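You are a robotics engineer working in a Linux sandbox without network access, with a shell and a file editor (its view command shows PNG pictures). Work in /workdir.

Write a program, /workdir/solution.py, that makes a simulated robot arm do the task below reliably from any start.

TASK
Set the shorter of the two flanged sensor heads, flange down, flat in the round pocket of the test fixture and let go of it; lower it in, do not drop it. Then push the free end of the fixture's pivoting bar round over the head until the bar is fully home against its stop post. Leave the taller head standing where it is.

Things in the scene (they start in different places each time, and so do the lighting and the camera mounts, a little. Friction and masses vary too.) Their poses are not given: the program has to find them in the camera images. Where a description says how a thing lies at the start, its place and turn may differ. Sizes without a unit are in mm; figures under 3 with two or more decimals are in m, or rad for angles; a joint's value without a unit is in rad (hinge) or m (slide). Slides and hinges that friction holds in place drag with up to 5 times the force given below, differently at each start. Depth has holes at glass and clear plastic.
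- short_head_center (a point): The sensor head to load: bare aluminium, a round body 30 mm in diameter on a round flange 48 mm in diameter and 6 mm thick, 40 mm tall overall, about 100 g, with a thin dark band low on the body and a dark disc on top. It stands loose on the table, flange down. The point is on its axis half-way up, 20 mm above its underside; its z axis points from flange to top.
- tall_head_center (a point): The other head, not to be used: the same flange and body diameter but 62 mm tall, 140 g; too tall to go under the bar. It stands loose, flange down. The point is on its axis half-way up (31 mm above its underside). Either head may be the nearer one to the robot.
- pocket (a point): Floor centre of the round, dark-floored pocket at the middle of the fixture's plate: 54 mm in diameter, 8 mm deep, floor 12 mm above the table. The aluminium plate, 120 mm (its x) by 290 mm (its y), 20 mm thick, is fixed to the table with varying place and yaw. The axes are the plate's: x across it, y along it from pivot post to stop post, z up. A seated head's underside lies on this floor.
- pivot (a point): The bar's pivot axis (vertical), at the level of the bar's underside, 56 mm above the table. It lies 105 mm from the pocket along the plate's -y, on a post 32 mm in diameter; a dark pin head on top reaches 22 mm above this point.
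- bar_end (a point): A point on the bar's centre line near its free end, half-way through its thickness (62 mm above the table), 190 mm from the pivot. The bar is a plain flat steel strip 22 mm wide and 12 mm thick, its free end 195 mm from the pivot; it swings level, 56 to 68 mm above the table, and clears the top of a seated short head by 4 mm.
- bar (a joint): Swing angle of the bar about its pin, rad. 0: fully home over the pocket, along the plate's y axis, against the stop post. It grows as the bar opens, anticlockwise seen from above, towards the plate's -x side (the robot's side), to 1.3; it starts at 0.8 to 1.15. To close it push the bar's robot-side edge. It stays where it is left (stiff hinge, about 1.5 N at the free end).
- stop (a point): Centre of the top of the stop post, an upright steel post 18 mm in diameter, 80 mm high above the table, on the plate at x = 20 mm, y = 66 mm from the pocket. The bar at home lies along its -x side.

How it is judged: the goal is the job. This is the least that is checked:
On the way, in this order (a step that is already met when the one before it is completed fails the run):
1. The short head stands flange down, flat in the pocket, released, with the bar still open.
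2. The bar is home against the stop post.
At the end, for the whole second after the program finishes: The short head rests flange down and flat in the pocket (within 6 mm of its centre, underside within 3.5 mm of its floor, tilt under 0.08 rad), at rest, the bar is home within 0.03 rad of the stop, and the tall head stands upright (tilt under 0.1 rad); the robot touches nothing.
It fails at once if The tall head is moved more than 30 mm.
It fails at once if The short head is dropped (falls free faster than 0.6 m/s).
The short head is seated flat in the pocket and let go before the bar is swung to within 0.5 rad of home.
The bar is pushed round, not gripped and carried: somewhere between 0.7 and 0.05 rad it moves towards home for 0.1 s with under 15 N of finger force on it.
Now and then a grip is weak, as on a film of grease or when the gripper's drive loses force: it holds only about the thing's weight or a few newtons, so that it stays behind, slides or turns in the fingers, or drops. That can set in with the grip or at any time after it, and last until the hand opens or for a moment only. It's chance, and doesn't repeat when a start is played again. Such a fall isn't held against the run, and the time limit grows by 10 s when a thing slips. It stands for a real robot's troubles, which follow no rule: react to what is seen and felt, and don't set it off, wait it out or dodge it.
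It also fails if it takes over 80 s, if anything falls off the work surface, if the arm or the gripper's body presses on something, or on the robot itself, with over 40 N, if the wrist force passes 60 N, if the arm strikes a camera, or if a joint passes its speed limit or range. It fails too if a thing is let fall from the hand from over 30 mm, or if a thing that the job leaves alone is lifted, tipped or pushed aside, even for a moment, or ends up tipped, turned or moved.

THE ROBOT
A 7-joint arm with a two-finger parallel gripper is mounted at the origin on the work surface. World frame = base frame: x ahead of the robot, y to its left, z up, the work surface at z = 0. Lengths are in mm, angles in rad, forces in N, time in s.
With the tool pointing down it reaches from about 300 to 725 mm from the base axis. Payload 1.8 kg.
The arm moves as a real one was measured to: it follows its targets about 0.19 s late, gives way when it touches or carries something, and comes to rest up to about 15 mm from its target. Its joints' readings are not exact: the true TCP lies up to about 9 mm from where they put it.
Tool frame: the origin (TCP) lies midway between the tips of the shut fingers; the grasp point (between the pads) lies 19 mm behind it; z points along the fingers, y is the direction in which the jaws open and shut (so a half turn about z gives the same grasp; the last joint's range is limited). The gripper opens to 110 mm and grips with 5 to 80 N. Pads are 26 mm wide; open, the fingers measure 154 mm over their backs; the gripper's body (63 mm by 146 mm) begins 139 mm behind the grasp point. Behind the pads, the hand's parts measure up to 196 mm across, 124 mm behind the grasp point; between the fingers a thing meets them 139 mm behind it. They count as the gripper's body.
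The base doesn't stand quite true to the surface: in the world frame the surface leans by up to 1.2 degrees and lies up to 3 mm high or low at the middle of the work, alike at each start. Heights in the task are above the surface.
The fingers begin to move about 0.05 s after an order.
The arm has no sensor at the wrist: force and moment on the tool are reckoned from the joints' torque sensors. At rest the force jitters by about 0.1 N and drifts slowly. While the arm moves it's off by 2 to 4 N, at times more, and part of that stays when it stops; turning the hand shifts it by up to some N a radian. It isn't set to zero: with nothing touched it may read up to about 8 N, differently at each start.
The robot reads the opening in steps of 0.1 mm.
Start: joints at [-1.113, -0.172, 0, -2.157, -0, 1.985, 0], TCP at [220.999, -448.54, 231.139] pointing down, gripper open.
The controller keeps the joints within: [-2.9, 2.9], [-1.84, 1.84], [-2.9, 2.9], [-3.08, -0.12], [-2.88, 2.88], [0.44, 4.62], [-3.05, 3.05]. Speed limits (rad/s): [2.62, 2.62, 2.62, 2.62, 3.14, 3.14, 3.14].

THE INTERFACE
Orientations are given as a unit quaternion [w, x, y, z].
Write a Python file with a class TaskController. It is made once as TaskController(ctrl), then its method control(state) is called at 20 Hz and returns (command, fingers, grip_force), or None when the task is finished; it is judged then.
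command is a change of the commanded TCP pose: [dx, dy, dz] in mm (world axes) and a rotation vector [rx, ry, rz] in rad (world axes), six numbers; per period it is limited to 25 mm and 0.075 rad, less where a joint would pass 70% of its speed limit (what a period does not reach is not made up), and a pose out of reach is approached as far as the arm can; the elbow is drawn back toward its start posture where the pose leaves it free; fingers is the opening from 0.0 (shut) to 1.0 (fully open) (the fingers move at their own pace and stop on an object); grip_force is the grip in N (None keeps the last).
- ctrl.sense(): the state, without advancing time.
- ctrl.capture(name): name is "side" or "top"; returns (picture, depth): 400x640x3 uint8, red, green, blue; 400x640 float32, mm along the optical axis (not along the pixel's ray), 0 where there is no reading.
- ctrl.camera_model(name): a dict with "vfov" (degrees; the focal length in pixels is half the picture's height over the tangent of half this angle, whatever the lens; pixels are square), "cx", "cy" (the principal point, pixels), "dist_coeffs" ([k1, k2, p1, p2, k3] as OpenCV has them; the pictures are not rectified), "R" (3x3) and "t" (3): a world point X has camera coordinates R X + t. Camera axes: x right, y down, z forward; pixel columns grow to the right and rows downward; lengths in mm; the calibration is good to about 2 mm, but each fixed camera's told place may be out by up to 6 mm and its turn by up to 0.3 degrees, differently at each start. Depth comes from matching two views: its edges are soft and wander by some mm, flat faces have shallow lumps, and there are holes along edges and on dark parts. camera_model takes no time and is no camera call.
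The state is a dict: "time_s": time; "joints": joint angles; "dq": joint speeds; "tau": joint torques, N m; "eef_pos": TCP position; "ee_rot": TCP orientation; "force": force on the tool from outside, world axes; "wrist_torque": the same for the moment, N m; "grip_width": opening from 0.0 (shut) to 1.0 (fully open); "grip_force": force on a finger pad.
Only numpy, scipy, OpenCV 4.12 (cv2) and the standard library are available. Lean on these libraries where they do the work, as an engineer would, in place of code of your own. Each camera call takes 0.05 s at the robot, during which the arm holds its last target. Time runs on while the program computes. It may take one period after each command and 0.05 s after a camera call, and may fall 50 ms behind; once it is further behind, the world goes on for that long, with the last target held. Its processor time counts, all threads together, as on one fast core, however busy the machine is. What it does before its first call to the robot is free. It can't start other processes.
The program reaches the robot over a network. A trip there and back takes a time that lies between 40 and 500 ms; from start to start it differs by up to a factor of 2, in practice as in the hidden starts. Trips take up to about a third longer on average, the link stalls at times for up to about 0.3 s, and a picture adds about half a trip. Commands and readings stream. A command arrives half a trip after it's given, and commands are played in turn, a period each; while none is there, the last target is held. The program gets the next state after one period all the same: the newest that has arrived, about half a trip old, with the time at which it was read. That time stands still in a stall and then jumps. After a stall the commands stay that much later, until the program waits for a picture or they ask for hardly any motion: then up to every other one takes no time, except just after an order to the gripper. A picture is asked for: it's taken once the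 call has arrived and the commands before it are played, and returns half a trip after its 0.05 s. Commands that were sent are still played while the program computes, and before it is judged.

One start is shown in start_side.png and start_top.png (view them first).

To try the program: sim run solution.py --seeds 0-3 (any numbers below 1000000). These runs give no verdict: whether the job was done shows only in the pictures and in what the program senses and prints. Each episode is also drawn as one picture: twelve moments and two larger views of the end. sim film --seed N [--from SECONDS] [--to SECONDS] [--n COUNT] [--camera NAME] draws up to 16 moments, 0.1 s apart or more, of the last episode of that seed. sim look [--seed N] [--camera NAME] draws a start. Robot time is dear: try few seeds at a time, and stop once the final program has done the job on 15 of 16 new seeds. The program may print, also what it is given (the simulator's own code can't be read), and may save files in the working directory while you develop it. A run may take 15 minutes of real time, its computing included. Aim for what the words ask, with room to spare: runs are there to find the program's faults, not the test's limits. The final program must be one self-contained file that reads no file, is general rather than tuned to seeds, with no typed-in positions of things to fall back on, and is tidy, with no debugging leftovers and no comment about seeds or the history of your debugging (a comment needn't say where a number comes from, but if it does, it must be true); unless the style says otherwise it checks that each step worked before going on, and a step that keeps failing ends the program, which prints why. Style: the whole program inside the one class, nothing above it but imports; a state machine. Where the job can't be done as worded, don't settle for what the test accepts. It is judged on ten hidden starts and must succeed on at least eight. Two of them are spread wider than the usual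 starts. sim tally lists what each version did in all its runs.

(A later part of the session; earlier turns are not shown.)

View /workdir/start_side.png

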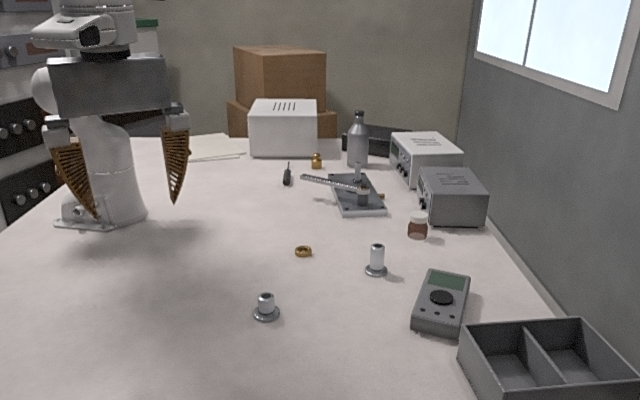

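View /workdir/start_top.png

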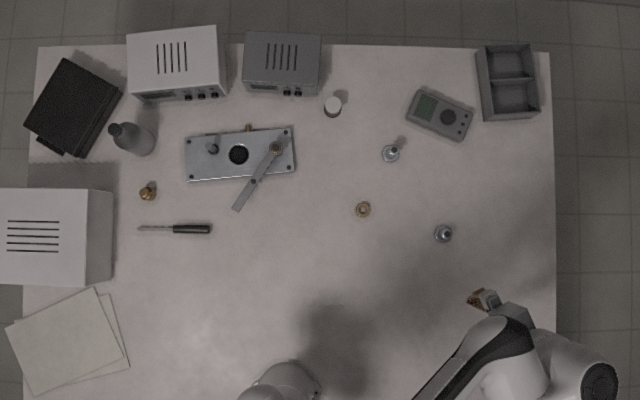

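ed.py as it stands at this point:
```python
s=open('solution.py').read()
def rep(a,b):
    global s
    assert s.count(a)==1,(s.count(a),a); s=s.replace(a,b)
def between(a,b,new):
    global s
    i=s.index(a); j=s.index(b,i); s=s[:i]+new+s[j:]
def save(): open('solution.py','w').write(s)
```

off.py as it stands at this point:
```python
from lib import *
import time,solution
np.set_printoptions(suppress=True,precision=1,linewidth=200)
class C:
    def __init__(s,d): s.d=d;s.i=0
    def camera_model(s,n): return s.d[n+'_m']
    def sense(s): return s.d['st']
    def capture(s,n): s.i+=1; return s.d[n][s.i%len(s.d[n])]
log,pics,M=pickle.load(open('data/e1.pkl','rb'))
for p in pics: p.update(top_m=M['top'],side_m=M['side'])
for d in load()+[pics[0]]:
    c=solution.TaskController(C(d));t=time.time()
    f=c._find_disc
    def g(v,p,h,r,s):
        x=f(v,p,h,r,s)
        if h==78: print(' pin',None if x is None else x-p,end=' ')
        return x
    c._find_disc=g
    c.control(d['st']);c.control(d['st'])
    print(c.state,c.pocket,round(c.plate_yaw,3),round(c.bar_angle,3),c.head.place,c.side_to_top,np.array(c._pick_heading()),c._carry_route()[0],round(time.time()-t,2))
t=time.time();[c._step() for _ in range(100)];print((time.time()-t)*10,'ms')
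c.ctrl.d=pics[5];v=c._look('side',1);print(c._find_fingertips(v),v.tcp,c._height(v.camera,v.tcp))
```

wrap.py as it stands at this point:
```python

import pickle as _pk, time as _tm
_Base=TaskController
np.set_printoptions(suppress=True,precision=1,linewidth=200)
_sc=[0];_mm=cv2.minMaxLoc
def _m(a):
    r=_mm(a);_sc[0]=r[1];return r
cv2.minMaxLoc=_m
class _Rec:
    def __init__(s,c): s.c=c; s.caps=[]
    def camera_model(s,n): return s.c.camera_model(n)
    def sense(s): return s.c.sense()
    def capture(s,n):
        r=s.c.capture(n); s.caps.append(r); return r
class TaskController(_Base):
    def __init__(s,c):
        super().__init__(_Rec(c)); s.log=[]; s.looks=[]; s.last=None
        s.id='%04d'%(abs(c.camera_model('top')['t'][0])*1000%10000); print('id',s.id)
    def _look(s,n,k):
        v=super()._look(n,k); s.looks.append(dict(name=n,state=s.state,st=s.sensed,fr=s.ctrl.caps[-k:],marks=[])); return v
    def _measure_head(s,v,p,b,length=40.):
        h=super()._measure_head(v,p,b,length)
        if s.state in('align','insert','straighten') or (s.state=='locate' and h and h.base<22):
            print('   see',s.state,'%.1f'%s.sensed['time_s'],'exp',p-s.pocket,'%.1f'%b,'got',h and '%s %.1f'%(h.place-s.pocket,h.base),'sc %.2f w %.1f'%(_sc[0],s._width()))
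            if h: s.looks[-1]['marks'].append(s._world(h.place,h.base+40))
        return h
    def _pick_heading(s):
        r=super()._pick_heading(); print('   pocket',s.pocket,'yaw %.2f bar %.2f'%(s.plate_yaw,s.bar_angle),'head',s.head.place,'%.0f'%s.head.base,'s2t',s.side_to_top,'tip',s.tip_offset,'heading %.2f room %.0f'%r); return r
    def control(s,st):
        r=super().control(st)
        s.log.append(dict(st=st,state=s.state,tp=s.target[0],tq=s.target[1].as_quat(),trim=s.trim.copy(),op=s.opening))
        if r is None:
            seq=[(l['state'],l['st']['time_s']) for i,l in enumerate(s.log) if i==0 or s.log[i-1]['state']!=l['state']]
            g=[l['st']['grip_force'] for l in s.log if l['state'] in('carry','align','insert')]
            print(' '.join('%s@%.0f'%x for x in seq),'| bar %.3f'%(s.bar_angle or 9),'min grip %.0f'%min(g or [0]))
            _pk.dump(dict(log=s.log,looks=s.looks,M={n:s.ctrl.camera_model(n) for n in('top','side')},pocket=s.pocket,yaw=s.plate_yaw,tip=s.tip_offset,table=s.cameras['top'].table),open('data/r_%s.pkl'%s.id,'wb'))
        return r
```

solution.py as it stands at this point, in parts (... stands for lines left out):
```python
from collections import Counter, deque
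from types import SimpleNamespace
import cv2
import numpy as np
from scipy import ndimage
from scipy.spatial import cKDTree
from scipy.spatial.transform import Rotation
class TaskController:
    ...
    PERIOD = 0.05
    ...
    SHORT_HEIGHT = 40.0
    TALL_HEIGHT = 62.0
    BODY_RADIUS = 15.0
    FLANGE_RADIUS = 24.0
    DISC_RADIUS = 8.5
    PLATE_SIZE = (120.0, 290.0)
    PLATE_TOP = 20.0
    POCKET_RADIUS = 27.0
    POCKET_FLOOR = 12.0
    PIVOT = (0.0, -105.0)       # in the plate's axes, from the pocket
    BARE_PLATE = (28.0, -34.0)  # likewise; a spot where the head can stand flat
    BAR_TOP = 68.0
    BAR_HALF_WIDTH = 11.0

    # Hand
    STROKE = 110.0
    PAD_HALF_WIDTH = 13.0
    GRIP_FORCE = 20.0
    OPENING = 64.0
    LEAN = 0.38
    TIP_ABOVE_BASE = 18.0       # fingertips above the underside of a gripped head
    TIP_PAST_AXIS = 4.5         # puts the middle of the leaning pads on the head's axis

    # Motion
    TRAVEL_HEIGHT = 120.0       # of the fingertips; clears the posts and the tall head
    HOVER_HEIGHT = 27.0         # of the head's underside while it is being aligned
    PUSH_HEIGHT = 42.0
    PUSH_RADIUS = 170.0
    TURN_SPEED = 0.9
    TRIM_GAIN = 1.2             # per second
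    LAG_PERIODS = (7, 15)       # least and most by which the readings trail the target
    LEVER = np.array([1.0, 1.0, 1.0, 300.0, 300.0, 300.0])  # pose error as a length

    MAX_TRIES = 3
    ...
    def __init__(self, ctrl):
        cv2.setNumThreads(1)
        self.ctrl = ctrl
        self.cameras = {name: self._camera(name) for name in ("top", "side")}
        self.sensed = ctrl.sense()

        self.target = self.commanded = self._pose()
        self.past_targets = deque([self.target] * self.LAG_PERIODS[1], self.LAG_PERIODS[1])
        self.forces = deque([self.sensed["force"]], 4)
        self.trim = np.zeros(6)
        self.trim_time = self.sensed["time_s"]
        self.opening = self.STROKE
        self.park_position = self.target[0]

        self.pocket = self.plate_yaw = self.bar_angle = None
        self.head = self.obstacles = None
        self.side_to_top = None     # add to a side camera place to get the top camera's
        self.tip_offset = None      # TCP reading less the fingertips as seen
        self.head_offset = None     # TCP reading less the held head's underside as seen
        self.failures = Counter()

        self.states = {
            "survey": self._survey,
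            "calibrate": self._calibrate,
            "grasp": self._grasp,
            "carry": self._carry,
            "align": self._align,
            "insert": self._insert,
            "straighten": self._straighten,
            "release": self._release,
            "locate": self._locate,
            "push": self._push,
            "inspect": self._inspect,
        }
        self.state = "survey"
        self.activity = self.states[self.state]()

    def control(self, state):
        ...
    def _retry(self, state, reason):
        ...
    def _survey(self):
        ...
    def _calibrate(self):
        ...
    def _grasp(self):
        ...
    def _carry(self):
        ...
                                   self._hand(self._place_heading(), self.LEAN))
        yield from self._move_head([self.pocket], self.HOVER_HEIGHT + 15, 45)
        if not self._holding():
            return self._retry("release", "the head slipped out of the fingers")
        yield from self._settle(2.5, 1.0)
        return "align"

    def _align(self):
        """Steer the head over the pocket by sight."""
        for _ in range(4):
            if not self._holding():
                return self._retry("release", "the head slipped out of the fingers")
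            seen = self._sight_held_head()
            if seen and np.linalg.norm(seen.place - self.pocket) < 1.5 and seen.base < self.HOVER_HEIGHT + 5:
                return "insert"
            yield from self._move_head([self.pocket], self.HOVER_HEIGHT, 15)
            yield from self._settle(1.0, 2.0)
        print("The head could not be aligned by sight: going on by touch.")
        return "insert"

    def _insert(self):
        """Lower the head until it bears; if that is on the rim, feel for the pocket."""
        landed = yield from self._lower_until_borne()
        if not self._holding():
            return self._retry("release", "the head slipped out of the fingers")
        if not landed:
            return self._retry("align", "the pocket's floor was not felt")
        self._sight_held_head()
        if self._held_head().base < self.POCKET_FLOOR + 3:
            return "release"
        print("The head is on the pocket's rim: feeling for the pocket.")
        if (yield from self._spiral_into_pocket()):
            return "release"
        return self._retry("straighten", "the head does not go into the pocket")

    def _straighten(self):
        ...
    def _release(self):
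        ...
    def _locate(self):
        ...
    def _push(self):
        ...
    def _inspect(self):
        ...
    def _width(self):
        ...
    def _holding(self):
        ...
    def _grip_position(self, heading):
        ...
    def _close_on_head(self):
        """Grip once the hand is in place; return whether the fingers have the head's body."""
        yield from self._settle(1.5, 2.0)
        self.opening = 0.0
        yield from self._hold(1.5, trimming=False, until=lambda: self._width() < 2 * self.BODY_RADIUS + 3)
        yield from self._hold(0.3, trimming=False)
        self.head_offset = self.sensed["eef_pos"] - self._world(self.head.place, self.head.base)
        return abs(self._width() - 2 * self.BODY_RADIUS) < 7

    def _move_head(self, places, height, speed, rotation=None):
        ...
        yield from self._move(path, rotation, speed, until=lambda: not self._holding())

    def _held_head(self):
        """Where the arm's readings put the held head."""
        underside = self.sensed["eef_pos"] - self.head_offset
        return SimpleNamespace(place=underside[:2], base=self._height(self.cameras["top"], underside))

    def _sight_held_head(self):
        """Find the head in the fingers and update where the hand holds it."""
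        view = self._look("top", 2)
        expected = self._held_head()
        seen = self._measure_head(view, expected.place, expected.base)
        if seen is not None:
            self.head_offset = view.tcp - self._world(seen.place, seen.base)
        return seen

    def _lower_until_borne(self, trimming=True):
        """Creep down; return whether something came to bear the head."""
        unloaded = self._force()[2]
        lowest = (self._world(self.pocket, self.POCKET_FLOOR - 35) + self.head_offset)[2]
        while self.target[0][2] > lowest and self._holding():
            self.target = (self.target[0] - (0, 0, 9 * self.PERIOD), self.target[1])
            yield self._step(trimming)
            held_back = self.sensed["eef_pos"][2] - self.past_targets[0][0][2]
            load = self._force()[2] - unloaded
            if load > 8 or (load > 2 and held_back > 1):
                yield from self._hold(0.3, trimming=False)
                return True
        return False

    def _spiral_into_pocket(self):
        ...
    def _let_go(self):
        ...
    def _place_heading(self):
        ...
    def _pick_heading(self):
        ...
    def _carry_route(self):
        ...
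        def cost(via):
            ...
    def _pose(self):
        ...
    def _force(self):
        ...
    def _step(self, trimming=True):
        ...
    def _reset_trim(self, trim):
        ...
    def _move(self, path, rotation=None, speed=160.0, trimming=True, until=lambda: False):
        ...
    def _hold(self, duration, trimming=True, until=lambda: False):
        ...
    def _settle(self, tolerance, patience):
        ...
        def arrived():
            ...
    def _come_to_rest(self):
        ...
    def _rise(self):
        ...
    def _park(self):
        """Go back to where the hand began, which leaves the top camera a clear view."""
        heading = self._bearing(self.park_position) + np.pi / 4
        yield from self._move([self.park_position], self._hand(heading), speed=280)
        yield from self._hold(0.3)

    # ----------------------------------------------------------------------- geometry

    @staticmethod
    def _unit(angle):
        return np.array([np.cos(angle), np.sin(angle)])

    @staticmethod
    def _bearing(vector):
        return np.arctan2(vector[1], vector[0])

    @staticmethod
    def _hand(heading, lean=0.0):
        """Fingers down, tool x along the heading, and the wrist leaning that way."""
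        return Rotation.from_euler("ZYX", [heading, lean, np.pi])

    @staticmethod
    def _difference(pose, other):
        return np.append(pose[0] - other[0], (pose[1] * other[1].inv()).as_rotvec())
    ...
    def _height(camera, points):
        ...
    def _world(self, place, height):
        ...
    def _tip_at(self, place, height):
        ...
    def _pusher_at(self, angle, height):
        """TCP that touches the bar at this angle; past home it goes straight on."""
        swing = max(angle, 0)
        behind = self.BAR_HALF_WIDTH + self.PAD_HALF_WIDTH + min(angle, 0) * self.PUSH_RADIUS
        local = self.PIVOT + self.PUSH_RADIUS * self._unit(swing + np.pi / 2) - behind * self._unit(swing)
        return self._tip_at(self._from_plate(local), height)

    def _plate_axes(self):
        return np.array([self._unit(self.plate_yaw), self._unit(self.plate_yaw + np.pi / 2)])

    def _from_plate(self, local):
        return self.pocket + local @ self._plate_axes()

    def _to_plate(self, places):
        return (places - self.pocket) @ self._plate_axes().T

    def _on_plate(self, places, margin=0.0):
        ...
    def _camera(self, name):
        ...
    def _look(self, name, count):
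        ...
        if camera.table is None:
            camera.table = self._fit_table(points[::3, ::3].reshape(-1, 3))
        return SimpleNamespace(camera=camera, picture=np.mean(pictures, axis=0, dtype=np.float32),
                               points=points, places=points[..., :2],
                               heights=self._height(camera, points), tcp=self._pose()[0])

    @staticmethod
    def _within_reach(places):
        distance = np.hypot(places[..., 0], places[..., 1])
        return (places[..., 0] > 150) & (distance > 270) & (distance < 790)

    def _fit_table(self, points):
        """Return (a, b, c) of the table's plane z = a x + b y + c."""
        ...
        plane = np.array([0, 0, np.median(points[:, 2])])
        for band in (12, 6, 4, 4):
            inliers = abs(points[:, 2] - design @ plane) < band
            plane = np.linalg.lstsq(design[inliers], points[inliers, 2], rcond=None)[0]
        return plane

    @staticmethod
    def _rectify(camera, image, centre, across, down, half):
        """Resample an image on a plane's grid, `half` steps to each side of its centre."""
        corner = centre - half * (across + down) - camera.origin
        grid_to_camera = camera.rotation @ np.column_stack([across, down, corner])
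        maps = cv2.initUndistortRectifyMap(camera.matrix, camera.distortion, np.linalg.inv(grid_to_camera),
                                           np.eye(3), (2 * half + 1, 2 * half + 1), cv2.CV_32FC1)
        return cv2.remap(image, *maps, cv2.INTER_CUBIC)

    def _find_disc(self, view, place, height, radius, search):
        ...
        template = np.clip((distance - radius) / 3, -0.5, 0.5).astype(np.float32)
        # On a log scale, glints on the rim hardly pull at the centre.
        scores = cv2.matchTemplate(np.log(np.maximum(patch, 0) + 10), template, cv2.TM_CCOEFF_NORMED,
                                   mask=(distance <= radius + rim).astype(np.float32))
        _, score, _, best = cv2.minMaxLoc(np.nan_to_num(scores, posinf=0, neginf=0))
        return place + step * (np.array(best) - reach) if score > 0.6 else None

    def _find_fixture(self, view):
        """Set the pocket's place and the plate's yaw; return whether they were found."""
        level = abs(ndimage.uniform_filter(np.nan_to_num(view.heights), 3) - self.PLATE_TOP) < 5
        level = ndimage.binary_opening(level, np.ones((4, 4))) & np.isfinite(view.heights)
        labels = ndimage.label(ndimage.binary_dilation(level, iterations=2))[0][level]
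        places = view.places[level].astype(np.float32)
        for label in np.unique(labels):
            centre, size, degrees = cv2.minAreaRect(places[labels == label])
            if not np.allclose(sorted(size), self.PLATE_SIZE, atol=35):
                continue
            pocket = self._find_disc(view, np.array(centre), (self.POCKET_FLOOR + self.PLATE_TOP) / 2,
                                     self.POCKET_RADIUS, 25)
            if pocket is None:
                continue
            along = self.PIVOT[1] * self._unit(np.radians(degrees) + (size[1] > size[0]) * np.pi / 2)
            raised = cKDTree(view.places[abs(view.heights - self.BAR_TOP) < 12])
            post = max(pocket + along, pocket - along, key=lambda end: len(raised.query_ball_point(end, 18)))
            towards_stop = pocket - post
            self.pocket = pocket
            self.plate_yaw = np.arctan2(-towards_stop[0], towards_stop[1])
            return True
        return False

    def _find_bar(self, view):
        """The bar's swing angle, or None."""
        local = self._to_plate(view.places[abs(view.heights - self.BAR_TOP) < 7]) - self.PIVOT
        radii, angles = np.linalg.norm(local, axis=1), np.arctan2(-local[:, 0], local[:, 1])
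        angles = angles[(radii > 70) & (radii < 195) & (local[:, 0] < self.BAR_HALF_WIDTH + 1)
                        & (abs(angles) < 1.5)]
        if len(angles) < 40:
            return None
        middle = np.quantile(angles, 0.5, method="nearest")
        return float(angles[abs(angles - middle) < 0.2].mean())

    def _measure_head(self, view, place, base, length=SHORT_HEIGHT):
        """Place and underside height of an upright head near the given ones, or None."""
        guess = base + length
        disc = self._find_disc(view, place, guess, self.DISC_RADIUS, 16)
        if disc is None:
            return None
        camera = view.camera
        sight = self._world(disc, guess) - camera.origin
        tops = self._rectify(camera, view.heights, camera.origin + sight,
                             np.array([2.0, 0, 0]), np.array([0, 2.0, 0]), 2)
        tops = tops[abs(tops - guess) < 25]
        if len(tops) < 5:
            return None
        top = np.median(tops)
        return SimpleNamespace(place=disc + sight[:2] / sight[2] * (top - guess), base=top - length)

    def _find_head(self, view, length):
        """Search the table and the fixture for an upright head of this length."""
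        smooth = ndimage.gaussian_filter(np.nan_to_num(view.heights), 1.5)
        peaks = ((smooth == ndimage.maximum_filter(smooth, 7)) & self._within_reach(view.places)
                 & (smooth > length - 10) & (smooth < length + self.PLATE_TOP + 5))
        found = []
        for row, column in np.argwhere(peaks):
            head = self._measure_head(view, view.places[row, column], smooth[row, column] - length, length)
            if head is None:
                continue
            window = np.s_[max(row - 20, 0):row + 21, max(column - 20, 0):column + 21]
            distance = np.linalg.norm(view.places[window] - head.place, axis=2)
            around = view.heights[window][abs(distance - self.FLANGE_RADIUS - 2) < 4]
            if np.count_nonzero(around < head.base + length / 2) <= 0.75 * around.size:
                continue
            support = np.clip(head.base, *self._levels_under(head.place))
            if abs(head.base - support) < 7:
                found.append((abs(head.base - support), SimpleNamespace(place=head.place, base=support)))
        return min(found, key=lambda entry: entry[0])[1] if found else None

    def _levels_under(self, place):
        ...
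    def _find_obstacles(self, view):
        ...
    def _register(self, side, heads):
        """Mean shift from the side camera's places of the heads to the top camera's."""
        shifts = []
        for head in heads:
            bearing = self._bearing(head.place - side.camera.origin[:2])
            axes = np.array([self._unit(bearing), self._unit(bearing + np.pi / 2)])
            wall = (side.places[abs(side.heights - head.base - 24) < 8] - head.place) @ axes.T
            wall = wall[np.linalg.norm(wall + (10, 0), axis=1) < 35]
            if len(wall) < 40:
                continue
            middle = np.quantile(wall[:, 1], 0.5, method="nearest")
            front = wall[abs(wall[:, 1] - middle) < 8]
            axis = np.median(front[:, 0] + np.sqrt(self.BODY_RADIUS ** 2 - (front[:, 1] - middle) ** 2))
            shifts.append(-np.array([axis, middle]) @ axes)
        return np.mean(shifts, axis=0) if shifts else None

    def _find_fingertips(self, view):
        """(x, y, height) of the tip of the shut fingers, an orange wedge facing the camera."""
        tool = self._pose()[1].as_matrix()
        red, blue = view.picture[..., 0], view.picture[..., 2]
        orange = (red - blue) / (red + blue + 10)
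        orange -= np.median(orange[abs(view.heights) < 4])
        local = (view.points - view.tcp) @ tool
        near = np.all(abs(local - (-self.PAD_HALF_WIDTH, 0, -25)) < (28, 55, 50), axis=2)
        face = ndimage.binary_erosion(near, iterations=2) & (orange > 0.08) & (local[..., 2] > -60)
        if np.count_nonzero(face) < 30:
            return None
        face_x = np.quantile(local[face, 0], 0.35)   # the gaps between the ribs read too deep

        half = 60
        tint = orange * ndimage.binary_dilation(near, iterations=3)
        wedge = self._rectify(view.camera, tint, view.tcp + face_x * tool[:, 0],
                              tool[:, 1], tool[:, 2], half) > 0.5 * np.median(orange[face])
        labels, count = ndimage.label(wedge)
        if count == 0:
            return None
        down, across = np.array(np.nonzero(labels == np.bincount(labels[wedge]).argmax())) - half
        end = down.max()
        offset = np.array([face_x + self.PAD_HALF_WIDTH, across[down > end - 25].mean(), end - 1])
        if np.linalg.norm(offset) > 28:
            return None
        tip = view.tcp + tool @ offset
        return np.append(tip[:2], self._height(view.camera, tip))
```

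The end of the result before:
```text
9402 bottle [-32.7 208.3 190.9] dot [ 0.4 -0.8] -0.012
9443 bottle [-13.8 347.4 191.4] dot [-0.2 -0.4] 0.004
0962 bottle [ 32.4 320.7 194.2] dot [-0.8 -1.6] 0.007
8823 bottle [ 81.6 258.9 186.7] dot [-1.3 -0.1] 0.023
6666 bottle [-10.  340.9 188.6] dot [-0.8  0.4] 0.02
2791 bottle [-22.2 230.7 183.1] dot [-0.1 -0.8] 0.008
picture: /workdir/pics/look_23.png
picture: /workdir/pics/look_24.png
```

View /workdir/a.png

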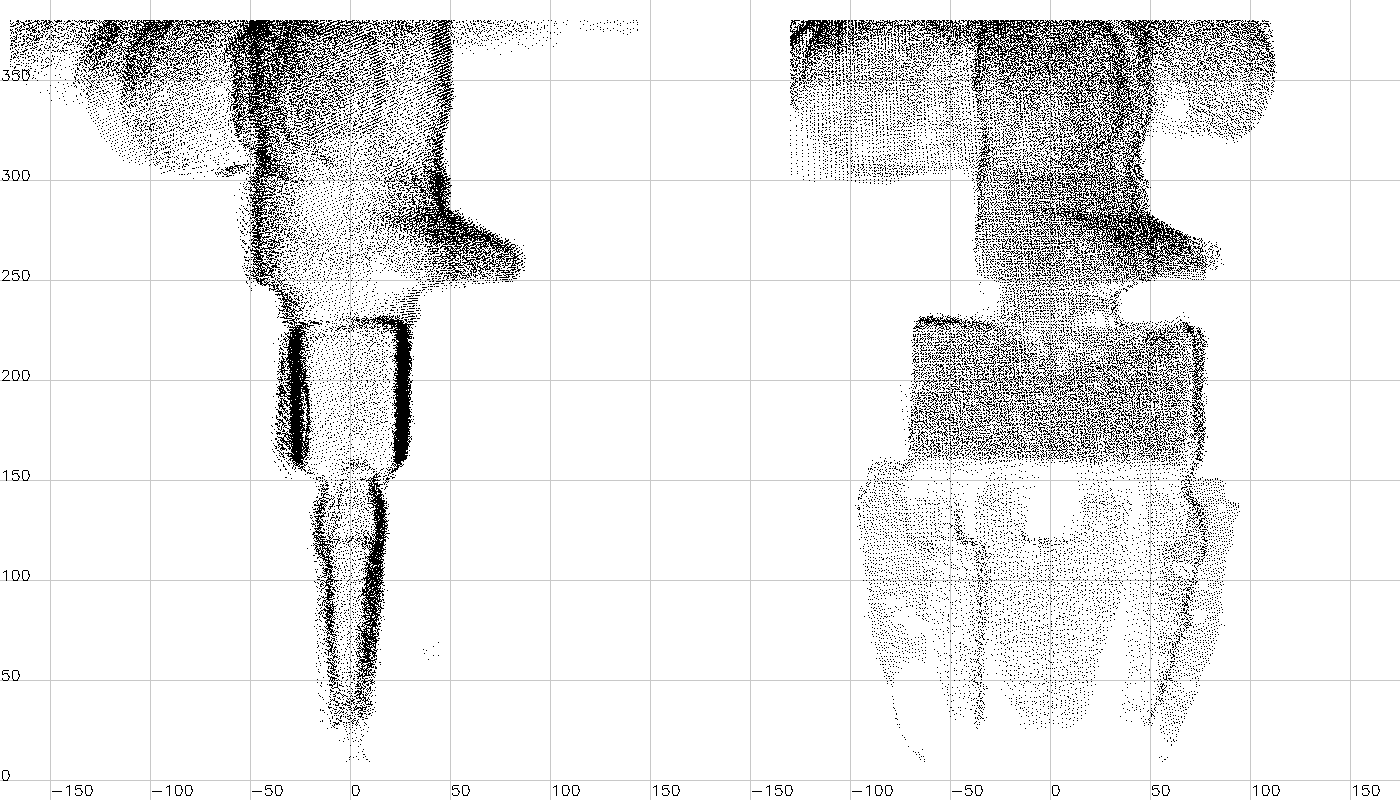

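```bash
cd /workdir; python3 - <<'E'
import cv2,numpy as np
I=[cv2.imread('pics/look_%d.png'%i) for i in range(1,25)];print(I[0].shape)
I=[cv2.resize(i,(640,400))[70:290,80:520] for i in I]
cv2.imwrite('a.png',np.vstack([np.hstack(I[i:i+4]) for i in range(0,24,4)]))
E
```

View /workdir/a.png

```text
(400, 640, 3)
```

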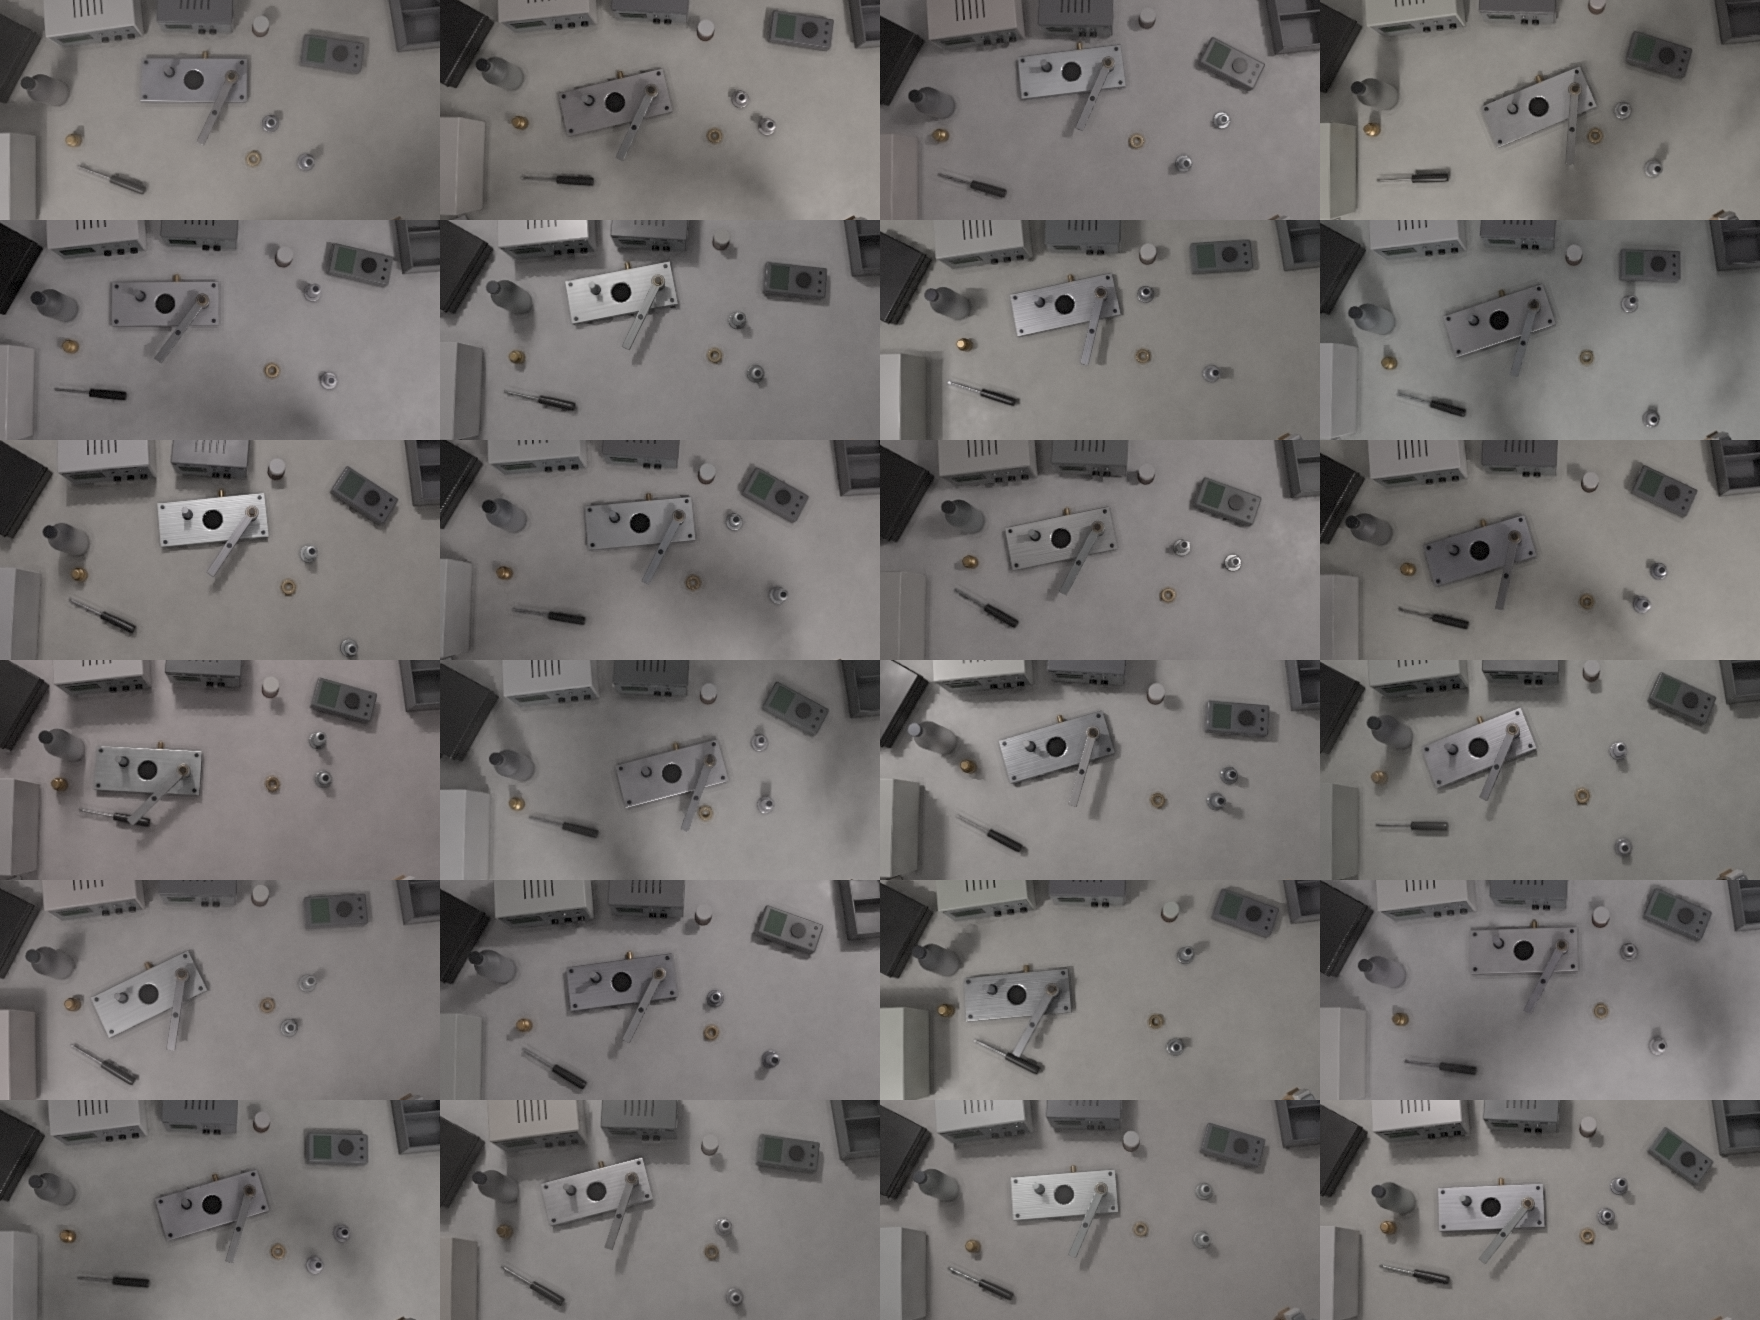

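```bash
cd /workdir; python3 - <<'E'
from ed import *
rep("    BAR_HALF_WIDTH = 11.0\n","    BAR_HALF_WIDTH = 11.0\n    BAR_LENGTH = 195.0\n    BAR_DOT_RADIUS = 7.0        # a dark dot on the bar, over the pocket when the bar is home\n")
rep("PUSH_HEIGHT = 42.0","PUSH_HEIGHT = 45.0")
rep("TIP_ABOVE_BASE = 18.0","TIP_ABOVE_BASE = 17.0")
rep("        self.side_to_top = None ","        self.pocket_lump = 0.0      # the top camera's own error of height at the pocket\n        self.side_to_top = None ")
rep("        self.failures = Counter()\n","        self.sightings = 0          # how many looks head_offset is the mean of\n        self.failures = Counter()\n")
between("    def _align(self):","    def _insert(self):",'''    def _align(self):
        """Steer the head over the pocket by sight."""
        for _ in range(3):
            if not self._holding():
                return self._retry("release", "the head slipped out of the fingers")
            seen = self._sight_held_head()
            head = self._held_head()
            if seen and np.linalg.norm(head.place - self.pocket) < 1.5 and head.base < self.HOVER_HEIGHT + 5:
                return "insert"
            # Avoid going back up: joint friction shifts the hand sideways at each reversal.
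            height = np.clip(head.base - 1, self.PLATE_TOP + 3, self.HOVER_HEIGHT)
            yield from self._move_head([self.pocket], height, 15)
            yield from self._settle(1.0, 2.5)
        print("The alignment was not confirmed by sight: going on by touch.")
        return "insert"

''')
rep("self._held_head().base < self.POCKET_FLOOR + 3:","self._held_head().base < self.POCKET_FLOOR + 4:")
between("    def _sight_held_head(self):","    def _lower_until_borne(",'''    def _sight_held_head(self):
        """Update where the hand holds the head; return whether the head was seen."""
        view = self._look("top", 2)
        expected = self._held_head()
        seen = self._measure_head(view, expected.place, expected.base)
        if seen is None:
            return False
        change = view.tcp - self._world(seen.place, seen.base) - self.head_offset
        shifted = np.linalg.norm(change) > 4
        self.sightings = 1 if shifted else min(self.sightings + 1, 2)
        self.head_offset += change / self.sightings
        # The head is midway between the jaws, so across them this corrects the fingers too.
        jaws = self.target[1].apply([0, 1, 0])
        self.tip_offset += jaws * (jaws @ (self.head_offset - self.tip_offset))
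        return True

''')
rep("""self.head.place, self.head.base)
        return abs(""","""self.head.place, self.head.base)
        self.sightings = 0
        return abs(""")
rep("def _rectify(camera, image, centre, across, down, half):","def _rectify(camera, image, centre, across, down, half, interpolation=cv2.INTER_CUBIC):")
rep("*maps, cv2.INTER_CUBIC)","*maps, interpolation)")
rep("np.array([2.0, 0, 0]), np.array([0, 2.0, 0]), 2)","np.array([2.0, 0, 0]), np.array([0, 2.0, 0]), 2, cv2.INTER_NEAREST)")
between("    def _find_fixture(","    def _measure_head(",'''    def _find_fixture(self, view):
        """Set the pocket's place and the plate's yaw; return whether they were found."""
        smooth = ndimage.uniform_filter(np.nan_to_num(view.heights), 3)
        usable = self._within_reach(view.places, margin=80)
        level = usable & (abs(smooth - self.PLATE_TOP) < 5)
        sunken = smooth < self.PLATE_TOP - 4

        # The pocket is the best sunken disc ringed by the plate's level.
        radius = self.POCKET_RADIUS * view.camera.matrix[0, 0] / view.camera.origin[2]
        size = int(2 * radius)
        distance = np.hypot(*np.ogrid[-size:size + 1, -size:size + 1]) / radius
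        score = usable.astype(np.float32)
        for mask, kernel in ((sunken, distance < 0.9), (level, abs(distance - 1.5) < 0.4)):
            score *= cv2.filter2D(mask.astype(np.float32), -1, kernel / kernel.sum())
        if score.max() < 0.6:
            return False
        pocket = self._find_disc(view, view.places.reshape(-1, 2)[score.argmax()],
                                 (self.POCKET_FLOOR + self.PLATE_TOP) / 2, self.POCKET_RADIUS, 12)
        if pocket is None:
            return False

        # The yaw lays the plate's outline over the most of that level, pivot post included.
        face = view.places[level] - pocket
        face = face[np.linalg.norm(face, axis=1) < np.hypot(*self.PLATE_SIZE) / 2 + 5]
        raised = cKDTree(view.places[abs(view.heights - self.BAR_TOP) < 12] - pocket)

        def covered(yaw):
            outside = (abs(face @ self._axes(yaw).T) - np.divide(self.PLATE_SIZE, 2)).max(axis=1)
            return np.clip(-outside, -3, 3).sum()

        def post(yaw):
            return len(raised.query_ball_point(self.PIVOT @ self._axes(yaw), 18))

        yaw = max(np.arange(-np.pi / 2, np.pi / 2, 0.05), key=covered)
        yaw = max(yaw + np.linspace(-0.05, 0.05, 41), key=covered)
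        self.pocket, self.plate_yaw = pocket, max(yaw, yaw - np.copysign(np.pi, yaw), key=post)
        floor = self._height_behind(view, pocket, self.POCKET_FLOOR + self.SHORT_HEIGHT, self.POCKET_FLOOR)
        self.pocket_lump = 0.0 if floor is None else np.clip(floor - self.POCKET_FLOOR, -2, 2)
        return post(self.plate_yaw) > 20

    def _find_bar(self, view):
        """The bar's swing angle from its heights, sharpened by its dot if that shows; or None."""
        local = self._to_plate(view.places[abs(view.heights - self.BAR_TOP) < 7]) - self.PIVOT
        radii, angles = np.linalg.norm(local, axis=1), np.arctan2(-local[:, 0], local[:, 1])
        angles = angles[(radii > 70) & (radii < self.BAR_LENGTH) & (abs(angles) < 1.5)
                        & (local[:, 0] < self.BAR_HALF_WIDTH + 3)]
        if len(angles) < 100:
            return None
        middle = np.quantile(angles, 0.5, method="nearest")
        angle = angles[abs(angles - middle) < 0.2].mean()
        expected = self._from_plate(self.PIVOT - self.PIVOT @ self._axes(angle))
        dot = self._find_disc(view, expected, self.BAR_TOP, self.BAR_DOT_RADIUS, 5)
        if dot is None:
            return angle
        across, along = self._to_plate(dot) - self.PIVOT
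        return np.arctan2(-across, along)

    def _height_behind(self, view, place, height, expected):
        """Height read along the line of sight through a point, or None if none is plausible."""
        heights = self._rectify(view.camera, view.heights, self._world(place, height),
                                np.array([1.0, 0, 0]), np.array([0, 1.0, 0]), 5, cv2.INTER_NEAREST)
        heights = heights[abs(heights - expected) < 25]
        return np.median(heights) if len(heights) > 20 else None

''')
between("        camera = view.camera\n        sight","    def _find_head(",'''        top = self._height_behind(view, disc, guess, guess)
        if top is None:
            return None
        if np.linalg.norm(disc - self.pocket) < self.BODY_RADIUS:
            top -= self.pocket_lump
        sight = self._world(disc, guess) - view.camera.origin
        return SimpleNamespace(place=disc + sight[:2] / sight[2] * (top - guess), base=top - length)

''')
between("    def _plate_axes(self):","    def _from_plate(","")
rep("local @ self._plate_axes()","local @ self._axes(self.plate_yaw)")
rep("@ self._plate_axes().T","@ self._axes(self.plate_yaw).T")
rep("""    @staticmethod
    def _bearing(""","""    @staticmethod
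    def _axes(yaw):
        \"\"\"Rows: the x and y axes of a frame turned by the yaw.\"\"\"
        return np.array([[np.cos(yaw), np.sin(yaw)], [-np.sin(yaw), np.cos(yaw)]])

    @staticmethod
    def _bearing(""")
rep("def _within_reach(places):","def _within_reach(places, margin=0.0):")
rep("(distance < 790)","(distance < 790 + margin)")
between("        shifts = []\n","    def _find_fingertips(",'''        shifts, weights = [], []
        for head in heads:
            axes = self._axes(self._bearing(head.place - side.camera.origin[:2]))
            wall = (side.places[abs(side.heights - head.base - 29) < 6] - head.place) @ axes.T
            wall = wall[np.linalg.norm(wall + (10, 0), axis=1) < 35]
            if len(wall) < 25:
                continue
            middle = np.quantile(wall[:, 1], 0.5, method="nearest")
            front = wall[abs(wall[:, 1] - middle) < 8]
            axis = np.median(front[:, 0] + np.sqrt(self.BODY_RADIUS ** 2 - (front[:, 1] - middle) ** 2))
            shifts.append(-np.array([axis, middle]) @ axes)
            weights.append(len(wall) ** 2)   # a partly hidden head counts for little
        return np.average(shifts, axis=0, weights=weights) if shifts else None

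''')
save()
w=open('wrap.py').read()
w=w.replace("'s2t',","'lump %.1f'%s.pocket_lump,'s2t',").replace("h and h.base<22)","h and -6<h.base<19)")
open('wrap.py','w').write(w)
E
python3 off.py; cat solution.py wrap.py > dev.py; sim run dev.py --seeds 102,103,106,112
```

```text
calibrate [606.3  75.1] -0.001 1.024 [ 673.9 -158. ] [-2.3 -3.5] [ 1.3 25. ] [659.3 -35.9] 0.24
calibrate [568.1 119.5] 0.249 0.845 [ 550.2 -371.1] [-2. -8.] [ 1. 25.] [543.6  -2.4] 0.21
calibrate [621.7  88.5] 0.419 0.912 [ 605.4 -152.7] [-8.3  7.8] [ 1.3 25. ] [613.5 -32.1] 0.21
calibrate [643.6 162.5] -0.033 1.082 [ 531.6 -279.4] [4.9 3.8] [ 1.1 25. ] [ 443.3 -139.4] 0.19
calibrate [608.5 195.8] 0.084 0.827 [ 442.5 -316.6] [1.5 0.3] [ 0.9 25. ] [ 369.8 -151.5] 0.2
calibrate [649.1  25.7] -0.003 1.003 [ 543.  -271.9] [1.1 9.7] [ 1.1 25. ] [ 588.4 -204.2] 0.2
calibrate [581.  168.6] 0.142 1.135 [ 576.1 -267.4] [-3.2 -6.7] [ 1.1 25. ] [659.8  58.7] 0.2
0.17700672149658203 ms
[ 576.  -254.1   96.9] [ 576.1 -269.4   99.5] 97.11828606287355
seed 102: ran (47.08 s, 0.38 s of it while the program computed)
  peaks (forces smoothed over 0.04 s; joint_speed as a share of its limit): {'wrist_N': 14.8, 'joint_speed': 0.5}
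  printed:
    id 3680
       pocket [697.9  45.6] yaw 0.10 bar 1.03 head [ 552.6 -368.7] 0 lump 0.8 s2t [ 3.2 11.4] tip [ -3.2 -14.7  -5. ] heading 0.98 room 25
       see align 19.2 exp [2.1 0.2] 40.2 got [-5. -2.] 41.6 sc 0.71 w 27.3
       see align 22.9 exp [1.7 0.4] 26.1 got [1.2 0.4] 26.7 sc 0.74 w 27.3
       see insert 26.3 exp [ 1.4 -0.3] 12.3 got [2.6 0.2] 12.1 sc 0.71 w 27.3
       see locate 30.4 exp [ 1.1 -0.4] 11.6 got [ 1.6 -0.4] 11.4 sc 0.84 w 64.0
    Done: the head is seated and the bar is home.
    survey@0 calibrate@0 grasp@5 carry@12 align@19 insert@22 release@26 push@30 inspect@42 done@45 | bar 0.011 min grip 20
seed 103: ran (49.08 s, 0.42 s of it while the program computed)
  peaks (forces smoothed over 0.04 s; joint_speed as a share of its limit): {'wrist_N': 14.91, 'joint_speed': 0.51}
  printed:
    id 6145
       pocket [563.6 -16.3] yaw 0.38 bar 1.10 head [ 552.8 -245.6] 0 lump 1.8 s2t [7.2 5.4] tip [  3.6 -17.5   0.4] heading 1.15 room 25
       see align 17.9 exp [ 1.4 -0.1] 44.4 got [-0.8 -1. ] 46.3 sc 0.93 w 27.4
       see align 22.9 exp [ 0.7 -1.7] 27.0 got [ 0.9 -1.6] 25.5 sc 0.94 w 27.4
       see align 25.0 exp [ 0.1 -0.4] 25.4 got [ 0.1 -1.2] 25.3 sc 0.93 w 27.4
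       see insert 28.2 exp [ 0.5 -0.4] 11.4 got [ 0.9 -0.4] 11.1 sc 0.94 w 27.4
       see locate 32.4 exp [  94.3 -380.8] -2.5 got [  94.8 -382.6] -2.9 sc 0.65 w 64.0
       see locate 32.4 exp [-0.4 -4.2] 12.4 got [ 2.2 -1. ] 11.2 sc 0.93 w 64.0
       see locate 32.4 exp [-56.9 454.1] 8.4 got [-54.4 461.3] 7.6 sc 0.74 w 64.0
    Done: the head is seated and the bar is home.
    survey@0 calibrate@0 grasp@5 carry@12 align@17 insert@24 release@28 push@32 inspect@44 done@47 | bar -0.003 min grip 20
seed 106: ran (44.54 s, 0.38 s of it while the program computed)
  peaks (forces smoothed over 0.04 s; joint_speed as a share of its limit): {'wrist_N': 11.14, 'joint_speed': 0.38}
  printed:
    id 4278
       pocket [653.2  79.1] yaw 0.18 bar 1.14 head [ 677.3 -147. ] 0 lump 0.9 s2t [ 0.1 -8.9] tip [ 2.3 -3.5 -2.2] heading 1.36 room 25
       see align 16.3 exp [ 1.3 -0.9] 43.6 got [-3.3 -2.2] 44.4 sc 0.88 w 27.4
       see align 19.9 exp [-0.2 -0.3] 27.3 got [ 0.4 -0.8] 28.3 sc 0.85 w 27.4
       see insert 23.4 exp [ 1.7 -0.3] 12.6 got [ 1.2 -0.8] 13.0 sc 0.86 w 27.4
       see locate 27.4 exp [-1.   0.6] 12.7 got [ 1.9 -0.5] 11.8 sc 0.91 w 64.0
    Done: the head is seated and the bar is home.
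    survey@0 calibrate@0 grasp@6 carry@11 align@16 insert@19 release@23 push@27 inspect@39 done@42 | bar 0.006 min grip 20
seed 112: ran (45.79 s, 0.28 s of it while the program computed)
  peaks (forces smoothed over 0.04 s; joint_speed as a share of its limit): {'wrist_N': 14.12, 'joint_speed': 0.53}
  printed:
    id 6838
       pocket [559.8 182.8] yaw -0.04 bar 0.85 head [ 540.4 -299.3] 0 lump 0.7 s2t [0.1 9.2] tip [  1.2 -13.5  -0.1] heading 1.07 room 25
       see align 19.6 exp [ 0.5 -3.8] 42.8 got [-8.8 -4. ] 43.8 sc 0.92 w 27.4
       see align 21.9 exp [0.2 0.3] 27.2 got [ 0.7 -0.3] 29.7 sc 0.93 w 27.4
       see insert 25.3 exp [1.2 0.4] 12.8 got [ 1.6 -0.1] 13.1 sc 0.88 w 27.4
       see locate 29.4 exp [ 2.1 -2.4] 12.8 got [ 0.5 -1.2] 12.6 sc 0.91 w 64.0
    Done: the head is seated and the bar is home.
    survey@0 calibrate@0 grasp@5 carry@12 align@19 insert@21 release@25 push@29 inspect@40 done@43 | bar 0.020 min grip 20
seed 102 drawn, picture: /workdir/pics/film_18_102.png
seed 103 drawn, picture: /workdir/pics/film_18_103.png
seed 106 drawn, picture: /workdir/pics/film_18_106.png
seed 112 drawn, picture: /workdir/pics/film_18_112.png
4 run
```

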